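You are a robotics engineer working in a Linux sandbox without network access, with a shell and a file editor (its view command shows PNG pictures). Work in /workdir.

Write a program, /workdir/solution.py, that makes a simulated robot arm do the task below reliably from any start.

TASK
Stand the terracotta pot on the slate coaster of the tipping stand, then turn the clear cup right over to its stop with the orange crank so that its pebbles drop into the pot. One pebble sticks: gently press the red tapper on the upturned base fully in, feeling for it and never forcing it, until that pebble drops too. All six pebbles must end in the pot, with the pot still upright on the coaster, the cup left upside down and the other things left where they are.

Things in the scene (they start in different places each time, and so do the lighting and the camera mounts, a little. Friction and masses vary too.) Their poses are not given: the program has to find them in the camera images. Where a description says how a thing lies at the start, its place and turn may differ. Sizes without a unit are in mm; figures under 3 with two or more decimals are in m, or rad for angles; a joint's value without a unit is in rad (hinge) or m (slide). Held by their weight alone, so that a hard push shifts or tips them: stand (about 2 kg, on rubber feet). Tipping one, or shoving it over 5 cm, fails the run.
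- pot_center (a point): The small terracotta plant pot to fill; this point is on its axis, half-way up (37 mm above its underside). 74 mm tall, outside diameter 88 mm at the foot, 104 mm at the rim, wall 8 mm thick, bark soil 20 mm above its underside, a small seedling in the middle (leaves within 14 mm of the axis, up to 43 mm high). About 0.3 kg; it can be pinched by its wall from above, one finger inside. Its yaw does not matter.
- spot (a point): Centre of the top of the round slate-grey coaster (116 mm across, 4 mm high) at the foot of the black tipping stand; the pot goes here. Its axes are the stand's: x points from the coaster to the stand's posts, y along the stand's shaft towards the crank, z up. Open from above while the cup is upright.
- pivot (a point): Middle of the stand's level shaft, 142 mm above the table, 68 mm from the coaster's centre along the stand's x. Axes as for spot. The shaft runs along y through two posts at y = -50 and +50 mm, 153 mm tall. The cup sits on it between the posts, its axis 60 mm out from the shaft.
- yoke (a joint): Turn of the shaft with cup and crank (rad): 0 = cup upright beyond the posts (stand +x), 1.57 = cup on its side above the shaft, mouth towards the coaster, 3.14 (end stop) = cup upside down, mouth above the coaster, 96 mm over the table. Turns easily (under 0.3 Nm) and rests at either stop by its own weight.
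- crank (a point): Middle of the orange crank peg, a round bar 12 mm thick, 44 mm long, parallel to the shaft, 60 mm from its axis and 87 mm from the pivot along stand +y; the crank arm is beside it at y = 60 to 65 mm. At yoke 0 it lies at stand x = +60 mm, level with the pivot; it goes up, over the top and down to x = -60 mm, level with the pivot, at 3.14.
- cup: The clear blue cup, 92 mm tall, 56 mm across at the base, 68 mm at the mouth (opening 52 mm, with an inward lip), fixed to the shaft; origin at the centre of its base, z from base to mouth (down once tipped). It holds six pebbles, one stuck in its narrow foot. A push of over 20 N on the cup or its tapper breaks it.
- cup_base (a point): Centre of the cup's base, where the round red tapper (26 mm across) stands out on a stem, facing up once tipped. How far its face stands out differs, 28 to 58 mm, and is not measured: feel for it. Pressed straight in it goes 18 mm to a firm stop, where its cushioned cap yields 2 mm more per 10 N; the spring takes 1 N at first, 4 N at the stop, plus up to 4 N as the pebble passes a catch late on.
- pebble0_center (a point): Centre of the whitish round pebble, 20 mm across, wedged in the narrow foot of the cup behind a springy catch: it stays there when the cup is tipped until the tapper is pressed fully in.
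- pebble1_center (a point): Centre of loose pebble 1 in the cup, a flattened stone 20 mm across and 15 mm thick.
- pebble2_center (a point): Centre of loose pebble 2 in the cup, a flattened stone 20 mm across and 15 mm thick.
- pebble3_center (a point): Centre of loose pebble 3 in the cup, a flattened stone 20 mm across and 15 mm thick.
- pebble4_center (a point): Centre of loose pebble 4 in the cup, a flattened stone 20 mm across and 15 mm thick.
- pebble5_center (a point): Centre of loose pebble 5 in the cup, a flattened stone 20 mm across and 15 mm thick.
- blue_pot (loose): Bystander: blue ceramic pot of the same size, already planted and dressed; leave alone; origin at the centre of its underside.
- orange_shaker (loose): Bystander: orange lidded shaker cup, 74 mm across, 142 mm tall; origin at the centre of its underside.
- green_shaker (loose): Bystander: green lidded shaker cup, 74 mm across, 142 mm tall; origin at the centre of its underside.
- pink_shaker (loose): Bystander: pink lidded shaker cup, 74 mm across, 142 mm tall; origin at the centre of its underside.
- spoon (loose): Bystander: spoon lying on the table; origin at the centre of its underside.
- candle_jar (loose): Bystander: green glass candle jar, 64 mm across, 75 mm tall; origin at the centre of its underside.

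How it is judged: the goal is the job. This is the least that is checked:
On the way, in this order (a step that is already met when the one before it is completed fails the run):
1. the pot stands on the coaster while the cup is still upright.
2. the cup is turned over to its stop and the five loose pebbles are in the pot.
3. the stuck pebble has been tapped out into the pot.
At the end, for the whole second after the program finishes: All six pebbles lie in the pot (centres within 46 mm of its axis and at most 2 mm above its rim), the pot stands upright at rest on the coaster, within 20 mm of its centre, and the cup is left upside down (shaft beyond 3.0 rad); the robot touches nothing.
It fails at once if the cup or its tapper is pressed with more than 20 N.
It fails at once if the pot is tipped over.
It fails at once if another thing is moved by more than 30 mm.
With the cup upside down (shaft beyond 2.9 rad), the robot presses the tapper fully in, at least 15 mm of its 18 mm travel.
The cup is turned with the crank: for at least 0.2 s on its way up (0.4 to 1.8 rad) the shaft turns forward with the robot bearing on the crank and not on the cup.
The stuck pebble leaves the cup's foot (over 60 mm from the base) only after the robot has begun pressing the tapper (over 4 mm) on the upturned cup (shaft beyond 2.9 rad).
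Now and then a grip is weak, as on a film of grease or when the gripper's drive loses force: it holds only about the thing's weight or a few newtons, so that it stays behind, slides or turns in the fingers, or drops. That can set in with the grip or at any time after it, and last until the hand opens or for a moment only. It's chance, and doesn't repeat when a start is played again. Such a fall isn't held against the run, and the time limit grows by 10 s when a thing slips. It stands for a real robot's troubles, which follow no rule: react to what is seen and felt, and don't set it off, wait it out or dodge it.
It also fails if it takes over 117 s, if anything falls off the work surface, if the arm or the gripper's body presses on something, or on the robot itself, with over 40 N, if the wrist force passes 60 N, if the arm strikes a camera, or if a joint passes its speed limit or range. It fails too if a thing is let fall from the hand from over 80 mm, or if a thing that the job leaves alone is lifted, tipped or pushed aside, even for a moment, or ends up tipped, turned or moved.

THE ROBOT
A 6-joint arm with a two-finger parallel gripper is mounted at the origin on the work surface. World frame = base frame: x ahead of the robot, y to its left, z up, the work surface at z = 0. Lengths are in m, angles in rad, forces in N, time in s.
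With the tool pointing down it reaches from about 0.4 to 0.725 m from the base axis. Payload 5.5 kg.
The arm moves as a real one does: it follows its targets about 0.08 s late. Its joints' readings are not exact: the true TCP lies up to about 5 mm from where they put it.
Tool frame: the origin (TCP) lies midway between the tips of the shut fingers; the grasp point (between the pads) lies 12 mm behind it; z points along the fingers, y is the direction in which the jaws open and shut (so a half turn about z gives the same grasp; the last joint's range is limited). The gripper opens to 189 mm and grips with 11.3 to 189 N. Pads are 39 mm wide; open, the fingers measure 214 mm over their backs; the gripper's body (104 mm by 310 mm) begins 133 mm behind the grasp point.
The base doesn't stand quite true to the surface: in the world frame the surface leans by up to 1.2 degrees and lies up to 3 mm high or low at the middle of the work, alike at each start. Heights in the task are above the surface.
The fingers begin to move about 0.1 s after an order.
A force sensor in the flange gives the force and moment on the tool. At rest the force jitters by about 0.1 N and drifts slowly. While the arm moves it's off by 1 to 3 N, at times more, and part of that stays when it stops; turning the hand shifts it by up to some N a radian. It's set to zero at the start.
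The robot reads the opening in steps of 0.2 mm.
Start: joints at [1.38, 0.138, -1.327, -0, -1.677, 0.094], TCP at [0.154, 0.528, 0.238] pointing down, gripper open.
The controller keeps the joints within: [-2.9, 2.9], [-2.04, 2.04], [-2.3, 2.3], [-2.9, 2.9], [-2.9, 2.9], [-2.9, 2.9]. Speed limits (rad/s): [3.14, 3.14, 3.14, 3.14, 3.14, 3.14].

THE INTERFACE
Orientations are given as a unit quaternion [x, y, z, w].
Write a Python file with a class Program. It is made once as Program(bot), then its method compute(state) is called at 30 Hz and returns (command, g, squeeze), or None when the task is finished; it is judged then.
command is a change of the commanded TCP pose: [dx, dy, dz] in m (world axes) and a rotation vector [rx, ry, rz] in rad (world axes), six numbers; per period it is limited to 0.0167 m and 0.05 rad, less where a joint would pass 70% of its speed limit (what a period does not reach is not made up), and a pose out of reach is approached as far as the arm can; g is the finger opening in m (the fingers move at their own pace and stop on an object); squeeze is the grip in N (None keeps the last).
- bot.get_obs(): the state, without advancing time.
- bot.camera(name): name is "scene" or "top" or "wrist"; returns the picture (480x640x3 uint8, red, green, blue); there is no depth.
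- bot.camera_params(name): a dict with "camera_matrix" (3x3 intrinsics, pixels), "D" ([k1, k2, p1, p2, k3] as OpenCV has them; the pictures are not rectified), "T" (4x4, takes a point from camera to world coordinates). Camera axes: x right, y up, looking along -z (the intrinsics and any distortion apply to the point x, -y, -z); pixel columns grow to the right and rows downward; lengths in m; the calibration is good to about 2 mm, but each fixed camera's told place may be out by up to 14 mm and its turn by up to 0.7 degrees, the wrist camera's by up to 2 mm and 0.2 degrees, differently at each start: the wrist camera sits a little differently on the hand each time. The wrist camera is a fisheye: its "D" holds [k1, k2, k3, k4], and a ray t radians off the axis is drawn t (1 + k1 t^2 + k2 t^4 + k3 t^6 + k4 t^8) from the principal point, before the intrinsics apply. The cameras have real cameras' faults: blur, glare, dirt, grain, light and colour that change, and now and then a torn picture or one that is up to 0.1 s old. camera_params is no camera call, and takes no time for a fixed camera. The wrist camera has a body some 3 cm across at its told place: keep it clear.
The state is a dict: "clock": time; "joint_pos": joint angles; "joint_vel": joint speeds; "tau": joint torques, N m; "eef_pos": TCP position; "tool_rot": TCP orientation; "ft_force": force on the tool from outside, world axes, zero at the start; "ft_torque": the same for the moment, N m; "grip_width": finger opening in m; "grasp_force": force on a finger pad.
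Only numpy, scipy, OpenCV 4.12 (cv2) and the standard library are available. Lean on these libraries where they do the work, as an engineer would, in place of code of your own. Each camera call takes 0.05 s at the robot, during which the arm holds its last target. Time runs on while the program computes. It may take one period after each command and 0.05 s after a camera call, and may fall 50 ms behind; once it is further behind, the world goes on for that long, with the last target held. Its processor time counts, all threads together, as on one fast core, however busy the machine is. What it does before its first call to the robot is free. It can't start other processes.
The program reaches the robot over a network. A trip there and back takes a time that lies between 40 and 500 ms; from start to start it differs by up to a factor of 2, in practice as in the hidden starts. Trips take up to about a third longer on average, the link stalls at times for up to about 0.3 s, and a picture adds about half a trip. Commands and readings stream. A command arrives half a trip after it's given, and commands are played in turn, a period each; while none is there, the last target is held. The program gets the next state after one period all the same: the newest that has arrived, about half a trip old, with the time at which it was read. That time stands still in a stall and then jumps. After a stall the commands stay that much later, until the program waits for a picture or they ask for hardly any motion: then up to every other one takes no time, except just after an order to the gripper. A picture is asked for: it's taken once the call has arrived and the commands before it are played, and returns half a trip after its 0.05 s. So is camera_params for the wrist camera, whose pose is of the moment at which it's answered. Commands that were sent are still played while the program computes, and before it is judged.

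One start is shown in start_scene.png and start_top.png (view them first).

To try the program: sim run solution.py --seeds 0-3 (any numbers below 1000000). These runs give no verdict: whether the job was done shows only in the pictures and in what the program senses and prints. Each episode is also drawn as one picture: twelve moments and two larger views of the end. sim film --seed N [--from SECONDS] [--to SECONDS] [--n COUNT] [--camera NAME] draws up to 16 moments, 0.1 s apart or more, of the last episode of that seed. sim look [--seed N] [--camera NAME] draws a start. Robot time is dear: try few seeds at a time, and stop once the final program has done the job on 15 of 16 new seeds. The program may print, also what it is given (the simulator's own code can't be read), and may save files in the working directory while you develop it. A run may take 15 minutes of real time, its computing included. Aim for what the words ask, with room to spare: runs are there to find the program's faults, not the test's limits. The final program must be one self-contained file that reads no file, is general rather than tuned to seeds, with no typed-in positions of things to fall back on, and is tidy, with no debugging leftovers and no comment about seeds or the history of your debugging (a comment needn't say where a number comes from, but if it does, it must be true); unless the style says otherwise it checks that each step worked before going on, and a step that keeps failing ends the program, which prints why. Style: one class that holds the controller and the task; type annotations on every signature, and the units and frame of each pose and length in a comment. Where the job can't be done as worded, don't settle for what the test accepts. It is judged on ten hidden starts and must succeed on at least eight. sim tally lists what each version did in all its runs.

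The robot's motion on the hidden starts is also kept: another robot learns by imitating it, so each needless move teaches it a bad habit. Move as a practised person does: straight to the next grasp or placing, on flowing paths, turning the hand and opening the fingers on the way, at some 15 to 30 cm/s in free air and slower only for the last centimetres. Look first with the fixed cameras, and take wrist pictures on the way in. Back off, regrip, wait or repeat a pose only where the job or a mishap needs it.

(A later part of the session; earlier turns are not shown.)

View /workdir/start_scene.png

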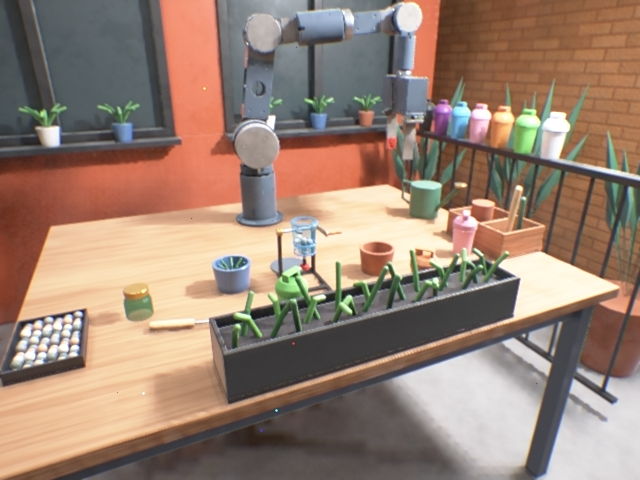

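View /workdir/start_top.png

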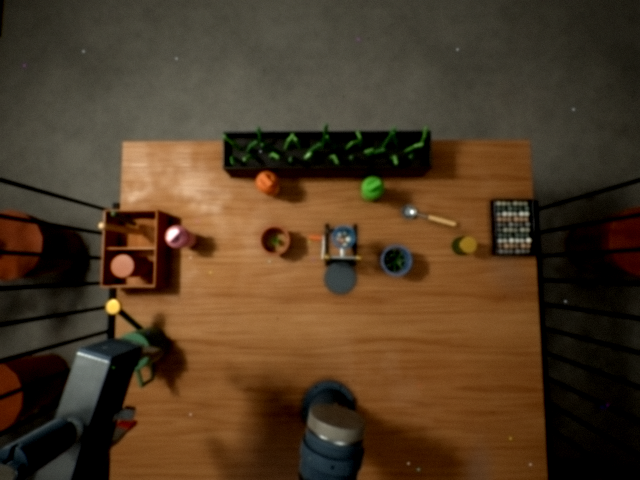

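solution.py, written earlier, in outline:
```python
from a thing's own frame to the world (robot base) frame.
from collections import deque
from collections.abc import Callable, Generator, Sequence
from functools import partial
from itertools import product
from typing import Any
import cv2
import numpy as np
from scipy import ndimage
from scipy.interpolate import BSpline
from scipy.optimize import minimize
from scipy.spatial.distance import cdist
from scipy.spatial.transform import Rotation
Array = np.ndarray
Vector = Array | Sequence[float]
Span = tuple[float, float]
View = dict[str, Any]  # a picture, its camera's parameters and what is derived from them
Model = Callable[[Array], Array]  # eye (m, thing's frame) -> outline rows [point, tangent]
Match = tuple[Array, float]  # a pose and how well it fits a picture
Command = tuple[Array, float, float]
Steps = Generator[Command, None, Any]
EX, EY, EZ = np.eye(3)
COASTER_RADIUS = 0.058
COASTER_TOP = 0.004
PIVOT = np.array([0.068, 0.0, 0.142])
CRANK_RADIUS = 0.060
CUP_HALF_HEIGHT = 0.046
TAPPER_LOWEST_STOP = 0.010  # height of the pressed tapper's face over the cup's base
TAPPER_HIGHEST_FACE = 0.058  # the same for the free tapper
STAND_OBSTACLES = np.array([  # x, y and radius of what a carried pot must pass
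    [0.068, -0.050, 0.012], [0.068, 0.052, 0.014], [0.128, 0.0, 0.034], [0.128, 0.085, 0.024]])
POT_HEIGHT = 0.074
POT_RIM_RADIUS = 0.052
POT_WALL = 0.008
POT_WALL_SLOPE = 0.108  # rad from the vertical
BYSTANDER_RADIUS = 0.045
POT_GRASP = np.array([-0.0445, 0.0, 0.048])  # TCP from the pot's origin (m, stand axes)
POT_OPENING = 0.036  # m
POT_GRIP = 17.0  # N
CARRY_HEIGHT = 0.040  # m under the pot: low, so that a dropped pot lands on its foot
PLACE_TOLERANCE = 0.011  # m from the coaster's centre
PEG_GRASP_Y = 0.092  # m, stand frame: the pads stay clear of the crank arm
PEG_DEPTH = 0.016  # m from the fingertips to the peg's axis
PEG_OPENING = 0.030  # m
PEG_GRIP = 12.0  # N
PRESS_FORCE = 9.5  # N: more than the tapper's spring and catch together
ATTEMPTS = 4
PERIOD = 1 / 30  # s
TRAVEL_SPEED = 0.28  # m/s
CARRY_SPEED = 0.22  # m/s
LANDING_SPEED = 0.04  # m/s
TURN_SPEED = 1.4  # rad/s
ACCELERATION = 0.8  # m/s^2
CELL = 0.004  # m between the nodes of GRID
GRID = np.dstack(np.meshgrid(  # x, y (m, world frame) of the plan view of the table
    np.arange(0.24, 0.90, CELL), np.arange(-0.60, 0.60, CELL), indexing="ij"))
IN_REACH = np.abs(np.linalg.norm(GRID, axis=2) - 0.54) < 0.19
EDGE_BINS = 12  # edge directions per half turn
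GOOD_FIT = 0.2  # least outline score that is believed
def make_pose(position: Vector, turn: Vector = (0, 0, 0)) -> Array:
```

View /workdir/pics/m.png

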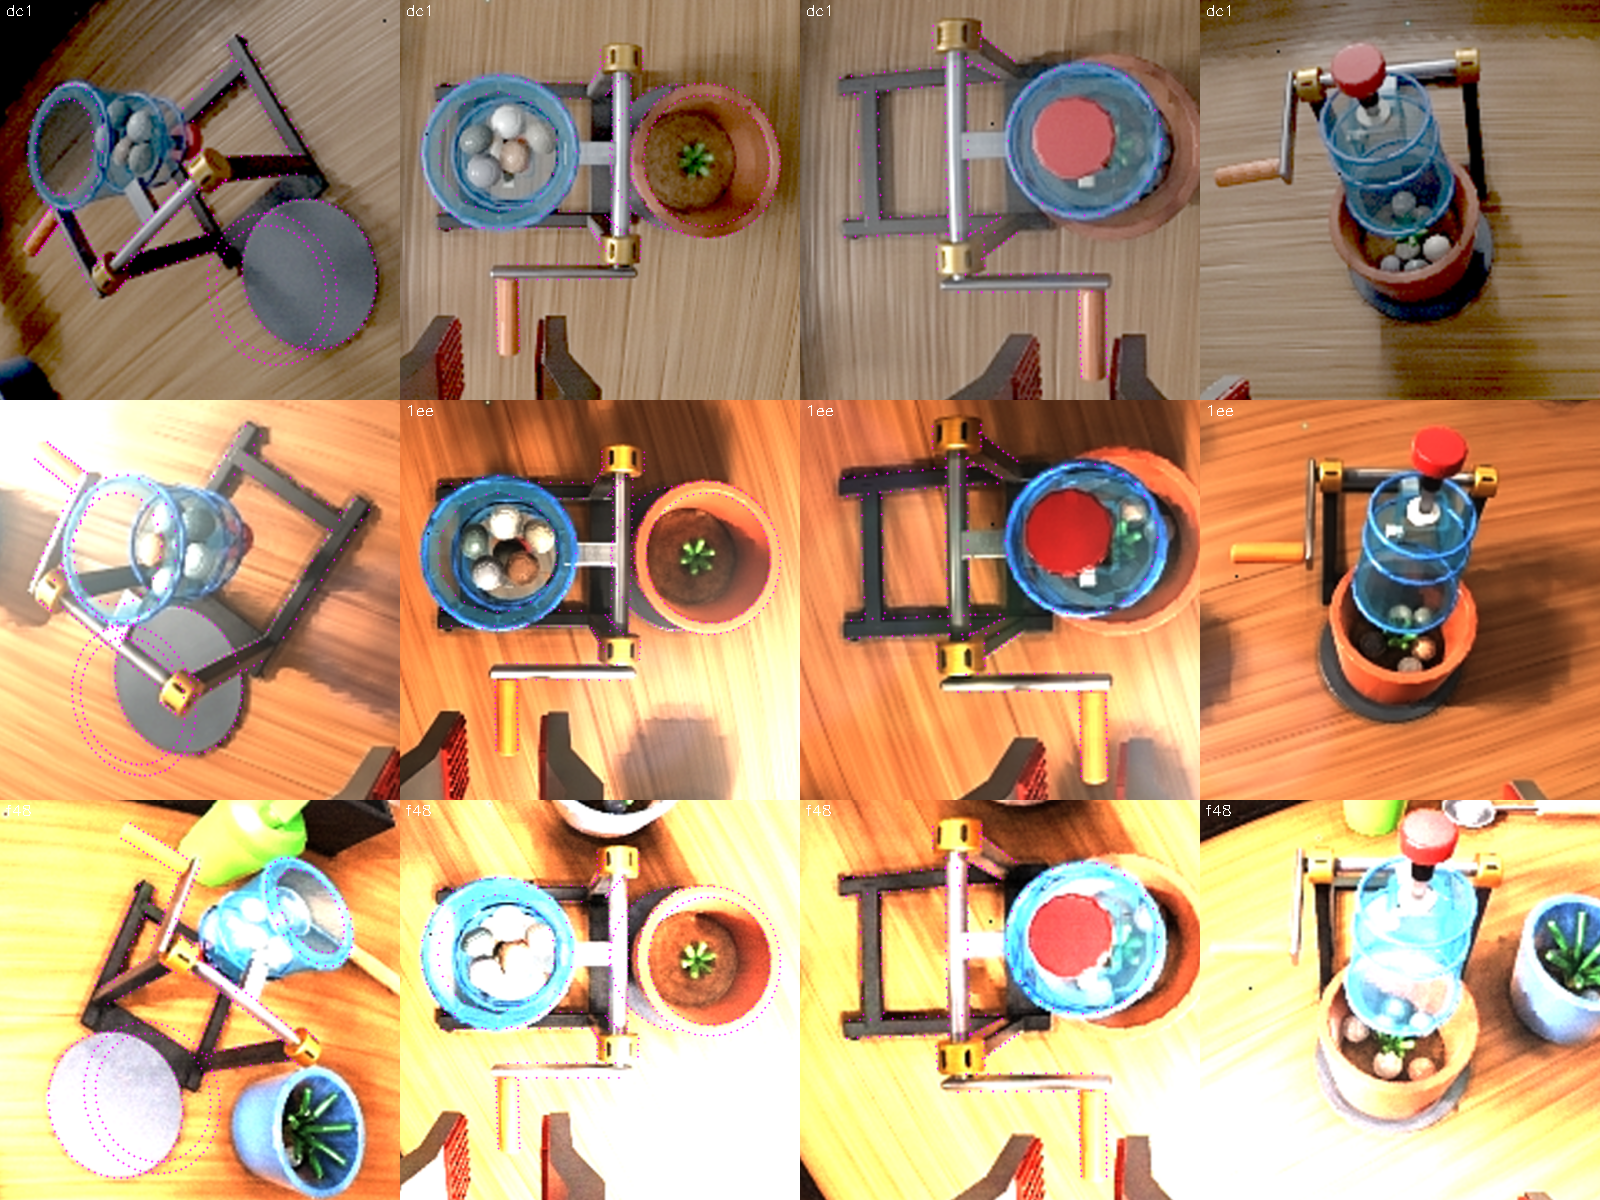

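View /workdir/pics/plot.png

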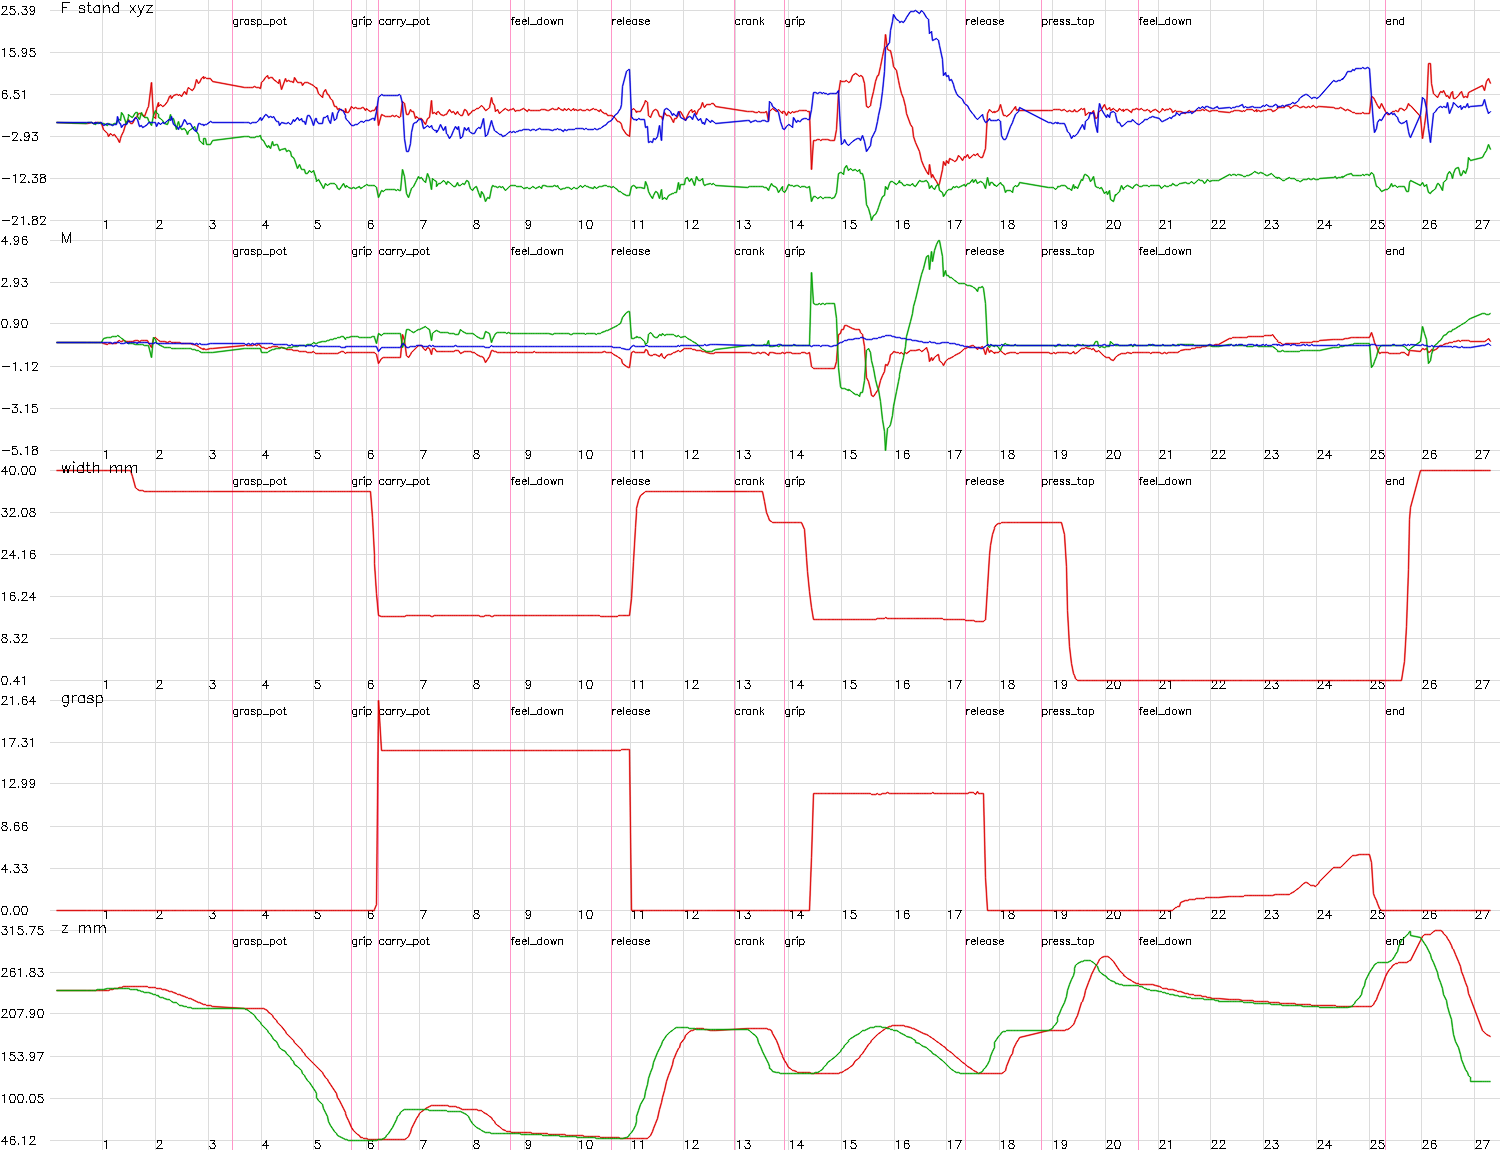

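```bash
cd /workdir; cat > dev/t2.py <<'E'
import sys; sys.path.insert(0,'.')
from solution import *
import pickle,glob
np.set_printoptions(precision=1,suppress=True,linewidth=170)
P=pickle.load(open('data/p1.pkl','rb'))[0][2]; L=[];Q=[]
for s in range(96):
    v=make_view(cv2.imread(f'data/looktop_{s}.png')[...,::-1],P); st=find_stand(v)[0]; pot=find_pot(v)[0]
    th=apply(np.linalg.inv(st),find_round_things(v))*1000; p=apply(np.linalg.inv(st),pot[:3,3])*1000
    th=th[cdist(th[:,:2],[[0,0],[128,0],p[:2]]).min(1)>90]
    d=np.hypot(th[:,0]-np.clip(th[:,0],-20,156),th[:,1]-np.clip(th[:,1],72,112)); k=d.argmin()
    if d[k]<75: print(s,'crank',th[k],d[k].round())
    d=np.hypot(th[:,0]-np.clip(th[:,0],p[0]-95,p[0]),th[:,1]-np.clip(th[:,1],p[1]-20,p[1]+20)); k=d.argmin()
    if d[k]<85: print(s,'pot',th[k]-p,d[k].round())
    obs=np.vstack([STAND_OBSTACLES,th/1000*[1,1,0]+.045*EZ]); path=carry_path(p/1000,.008*EZ,obs)
    ex=distances(path[:,:2])[-1]-np.hypot(*p[:2])/1000
    g=(cdist(path[:,:2],obs[:,:2])-obs[:,2]-.052).min()
    if ex>.02 or g<.015: print(s,'detour',round(ex*1000),'gap',round(g*1000),p)
for f in sorted(glob.glob('data/run??????_*')):
    d=pickle.load(open(f,'rb')); r=d['rows']; r=r[r[:,0]<d['marks'][-1][0]]; dt=r[4:,0]-r[:-4,0]
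    print(f,(np.abs(r[4:,15:]-r[:-4,15:])/np.maximum(dt,.1)[:,None]).max(0),np.abs(r[:,15:]).max(0))
    v=make_view(*d['views'][2]); st=[x for x in d['fits'] if x[0]==2 and 'stand' in x[1]][0][3][0]
    pot=[x for x in d['fits'] if x[0]==2 and 'pot' in x[1]][0][3][0].copy()
    eye=v['T'][:3,3]; c=pot[:3,3]+.074*EZ; c=eye+(c-eye)*(st[2,3]+.078-eye[2])/(c[2]-eye[2])
    def prof(fn,vals,pose):
        o=[]
        for a in vals:
            u,b,_=outline(v,lambda e:fn(e,a/1000),pose); o.append(ndimage.map_coordinates(v['edges'],[b,u[:,1],u[:,0]],order=1).mean())
        o=np.array(o); k=np.flatnonzero((o==ndimage.maximum_filter(o,9))&(o>.2)); return [(float(vals[i].round(1)),round(float(o[i]),2)) for i in k]
    print(' rim',prof(lambda e,a:circle(0*EZ,a,90),np.arange(38,58,.2),make_pose(c)))
    print(' cup',prof(lambda e,a:circle(crank_point(0,0)+.046*EZ,a,90),np.arange(22,38,.2),st))
    print(' shaft',prof(lambda e,a:bar(e,PIVOT-.04*EY,PIVOT+.04*EY,a,30),np.arange(2,9,.1),st),'bear',prof(lambda e,a:bar(e,PIVOT-.054*EY,PIVOT-.046*EY,a,30),np.arange(7,15,.1),st),'peg',prof(lambda e,a:bar(e,crank_point(0,.07),crank_point(0,.105),a,30),np.arange(2,9,.1),st))
    print(' railc',prof(lambda e,a:bar(e,(.08,a,.003),(.19,a,.003),(0,.006,.003),30),np.arange(44,58,.2),st),'arm',prof(lambda e,a:bar(e,PIVOT+a*EY,crank_point(0,a),(0,.0025,.008),30),np.arange(57,68,.2),st))
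E
python3 dev/t2.py
```

```text
0 detour 38 gap 19 [129.4 229.2   0. ]
1 crank [133.6 102.2   0. ] 0.0
2 crank [146.4 109.6   0. ] 0.0
2 detour 48 gap 20 [ 227.7 -232.9    0. ]
5 crank [135.4 101.4   0. ] 0.0
6 crank [213.6  48.2   0. ] 62.0
7 crank [168.1 181.7   0. ] 71.0
8 crank [192.6 161.5   0. ] 61.0
9 detour 39 gap 19 [ 81.4 358.4   0. ]
11 crank [124.1 101.    0. ] 0.0
12 crank [126.4 110.    0. ] 0.0
13 crank [136.4 100.8   0. ] 0.0
14 crank [ 32.5 142.5   0. ] 31.0
14 detour 27 gap 20 [  28.6 -288.3    0. ]
15 crank [153.1  98.4   0. ] 0.0
16 crank [116.1 105.4   0. ] 0.0
16 detour 21 gap 19 [ 24.3 202.5   0. ]
17 crank [116.   98.1   0. ] 0.0
17 detour 23 gap 20 [  54.7 -170.6    0. ]
18 crank [-78.3 142.3   0. ] 66.0
19 crank [179.3 102.2   0. ] 23.0
22 detour 33 gap 19 [ 69.1 273.8   0. ]
24 detour 32 gap 19 [ 28.4 385.4   0. ]
25 crank [126.8 101.8   0. ] 0.0
25 detour 29 gap 19 [ 13.6 429.4   0. ]
26 crank [198.  172.2   0. ] 73.0
27 detour 27 gap 19 [ 19.5 373.6   0. ]
28 crank [175.2 130.2   0. ] 26.0
28 detour 38 gap 8 [ 103.6 -263.     0. ]
29 crank [136.6 106.3   0. ] 0.0
29 detour 24 gap 9 [-19.5 423.6   0. ]
30 detour 34 gap 20 [ 115.5 -204.5    0. ]
33 crank [193.4  97.    0. ] 37.0
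35 detour 22 gap 18 [ 59.4 175.3   0. ]
36 detour 30 gap 20 [  36.2 -323.5    0. ]
37 crank [146.  145.5   0. ] 34.0
38 crank [118.4 106.9   0. ] 0.0
38 detour 49 gap 18 [ 163.2 -189.7    0. ]
39 crank [-55.5 129.4   0. ] 40.0
39 detour 26 gap 20 [ -33.1 -478.3    0. ]
40 detour 45 gap 20 [ 117.5 -338.8    0. ]
41 detour 30 gap 11 [  48.8 -325.8    0. ]
42 detour 38 gap 19 [ 83.5 360.1   0. ]
43 crank [169.1 151.2   0. ] 41.0
43 detour 60 gap 20 [ -32.3 -213.9    0. ]
45 crank [174.  159.9   0. ] 51.0
47 crank [139.1 105.4   0. ] 0.0
47 detour 0 gap -21 [ 111.5 -217.5    0. ]
48 detour 78 gap 20 [ 130.  -143.7    0. ]
49 crank [ 81.7 156.9   0. ] 45.0
49 detour 51 gap 19 [ 13.6 254.6   0. ]
50 crank [149.1 110.9   0. ] 0.0
52 crank [230. 123.   0.] 75.0
53 crank [133.6 105.9   0. ] 0.0
53 detour 41 gap 19 [ 92.5 324.1   0. ]
58 crank [139.7 103.6   0. ] 0.0
59 crank [117.7 112.2   0. ] 0.0
61 detour 19 gap 9 [-27.  432.1   0. ]
64 crank [132.8 103.7   0. ] 0.0
65 crank [117.5 108.8   0. ] 0.0
66 detour 36 gap 16 [ 57.  329.7   0. ]
67 crank [126.9  99.2   0. ] 0.0
67 pot [-111.6  -70.1    0. ] 53.0
67 detour 8 gap 2 [-44.  416.6   0. ]
69 crank [118.3  97.3   0. ] 0.0
70 crank [ 26.6 149.8   0. ] 38.0
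72 crank [106.5  99.2   0. ] 0.0
74 detour 26 gap 20 [  69.4 -200.9    0. ]
75 crank [130.7 107.    0. ] 0.0
76 detour 40 gap 15 [114.5 312.1   0. ]
77 crank [46.6 83.8  0. ] 0.0
77 detour 11 gap -1 [ -94.9 -404.6    0. ]
78 detour 33 gap 20 [ 84.2 183.3   0. ]
80 detour 56 gap 16 [ 106.3 -130.4    0. ]
81 crank [127.6 109.8   0. ] 0.0
81 detour 27 gap 19 [ 34.6 290.6   0. ]
84 crank [ 80.7 175.4   0. ] 63.0
85 pot [ 35. -95.   0.] 83.0
85 detour 41 gap 4 [ 124.3 -295.6    0. ]
87 pot [ 76.4 -51.4   0. ] 83.0
87 detour 51 gap -5 [ 164.5 -379.     0. ]
89 crank [-34. 133.   0.] 25.0
89 detour 31 gap 20 [  40. -319.    0.]
90 crank [ 28.5 103.    0. ] 0.0
90 detour 51 gap 10 [ 199.9 -306.6    0. ]
92 crank [171.4 164.6   0. ] 55.0
93 detour 26 gap 19 [ -6.3 385.2   0. ]
94 crank [154.8 172.1   0. ] 60.0
94 detour 31 gap 20 [  47.7 -394.7    0. ]
data/run217361_dc1.pkl [0.7 0.9 1.  0.1 0.6 1. ] [1.4 0.3 2.1 0.1 1.7 1.7]
 rim [(44.0, 0.39), (50.8, 0.51)]
 cup [(22.2, 0.35), (25.8, 0.37), (35.0, 0.57)]
 shaft [(3.7, 0.51)] bear [(7.0, 0.44), (9.0, 0.39), (10.7, 0.47)] peg [(2.0, 0.43), (6.1, 0.58)]
 railc [(50.6, 0.37)] arm [(57.8, 0.29), (62.6, 0.45), (66.0, 0.3)]
data/run217362_1ee.pkl [0.7 0.9 1.  0.1 0.5 1.5] [1.4 0.5 2.2 0.1 1.7 2.2]
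 rim [(43.4, 0.53), (50.4, 0.42)]
 cup [(22.0, 0.32), (26.0, 0.34), (31.0, 0.27), (34.6, 0.62)]
 shaft [(3.1, 0.42), (3.7, 0.42)] bear [(7.5, 0.37), (9.6, 0.42)] peg [(3.3, 0.51), (5.8, 0.47)]
 railc [(51.4, 0.37)] arm [(57.8, 0.33), (62.4, 0.46), (66.2, 0.32)]
data/run217367_f48.pkl [0.6 0.9 1.1 0.1 0.5 1.6] [1.4 0.5 2.  0.1 1.8 2.8]
 rim [(43.0, 0.51), (50.2, 0.22)]
 cup [(26.2, 0.24), (34.4, 0.48)]
 shaft [(4.5, 0.45)] bear [(7.6, 0.37), (10.8, 0.46)] peg [(2.0, 0.32), (3.1, 0.33), (5.6, 0.37)]
 railc [(49.6, 0.32)] arm [(57.8, 0.27), (62.6, 0.26), (66.0, 0.27)]
```

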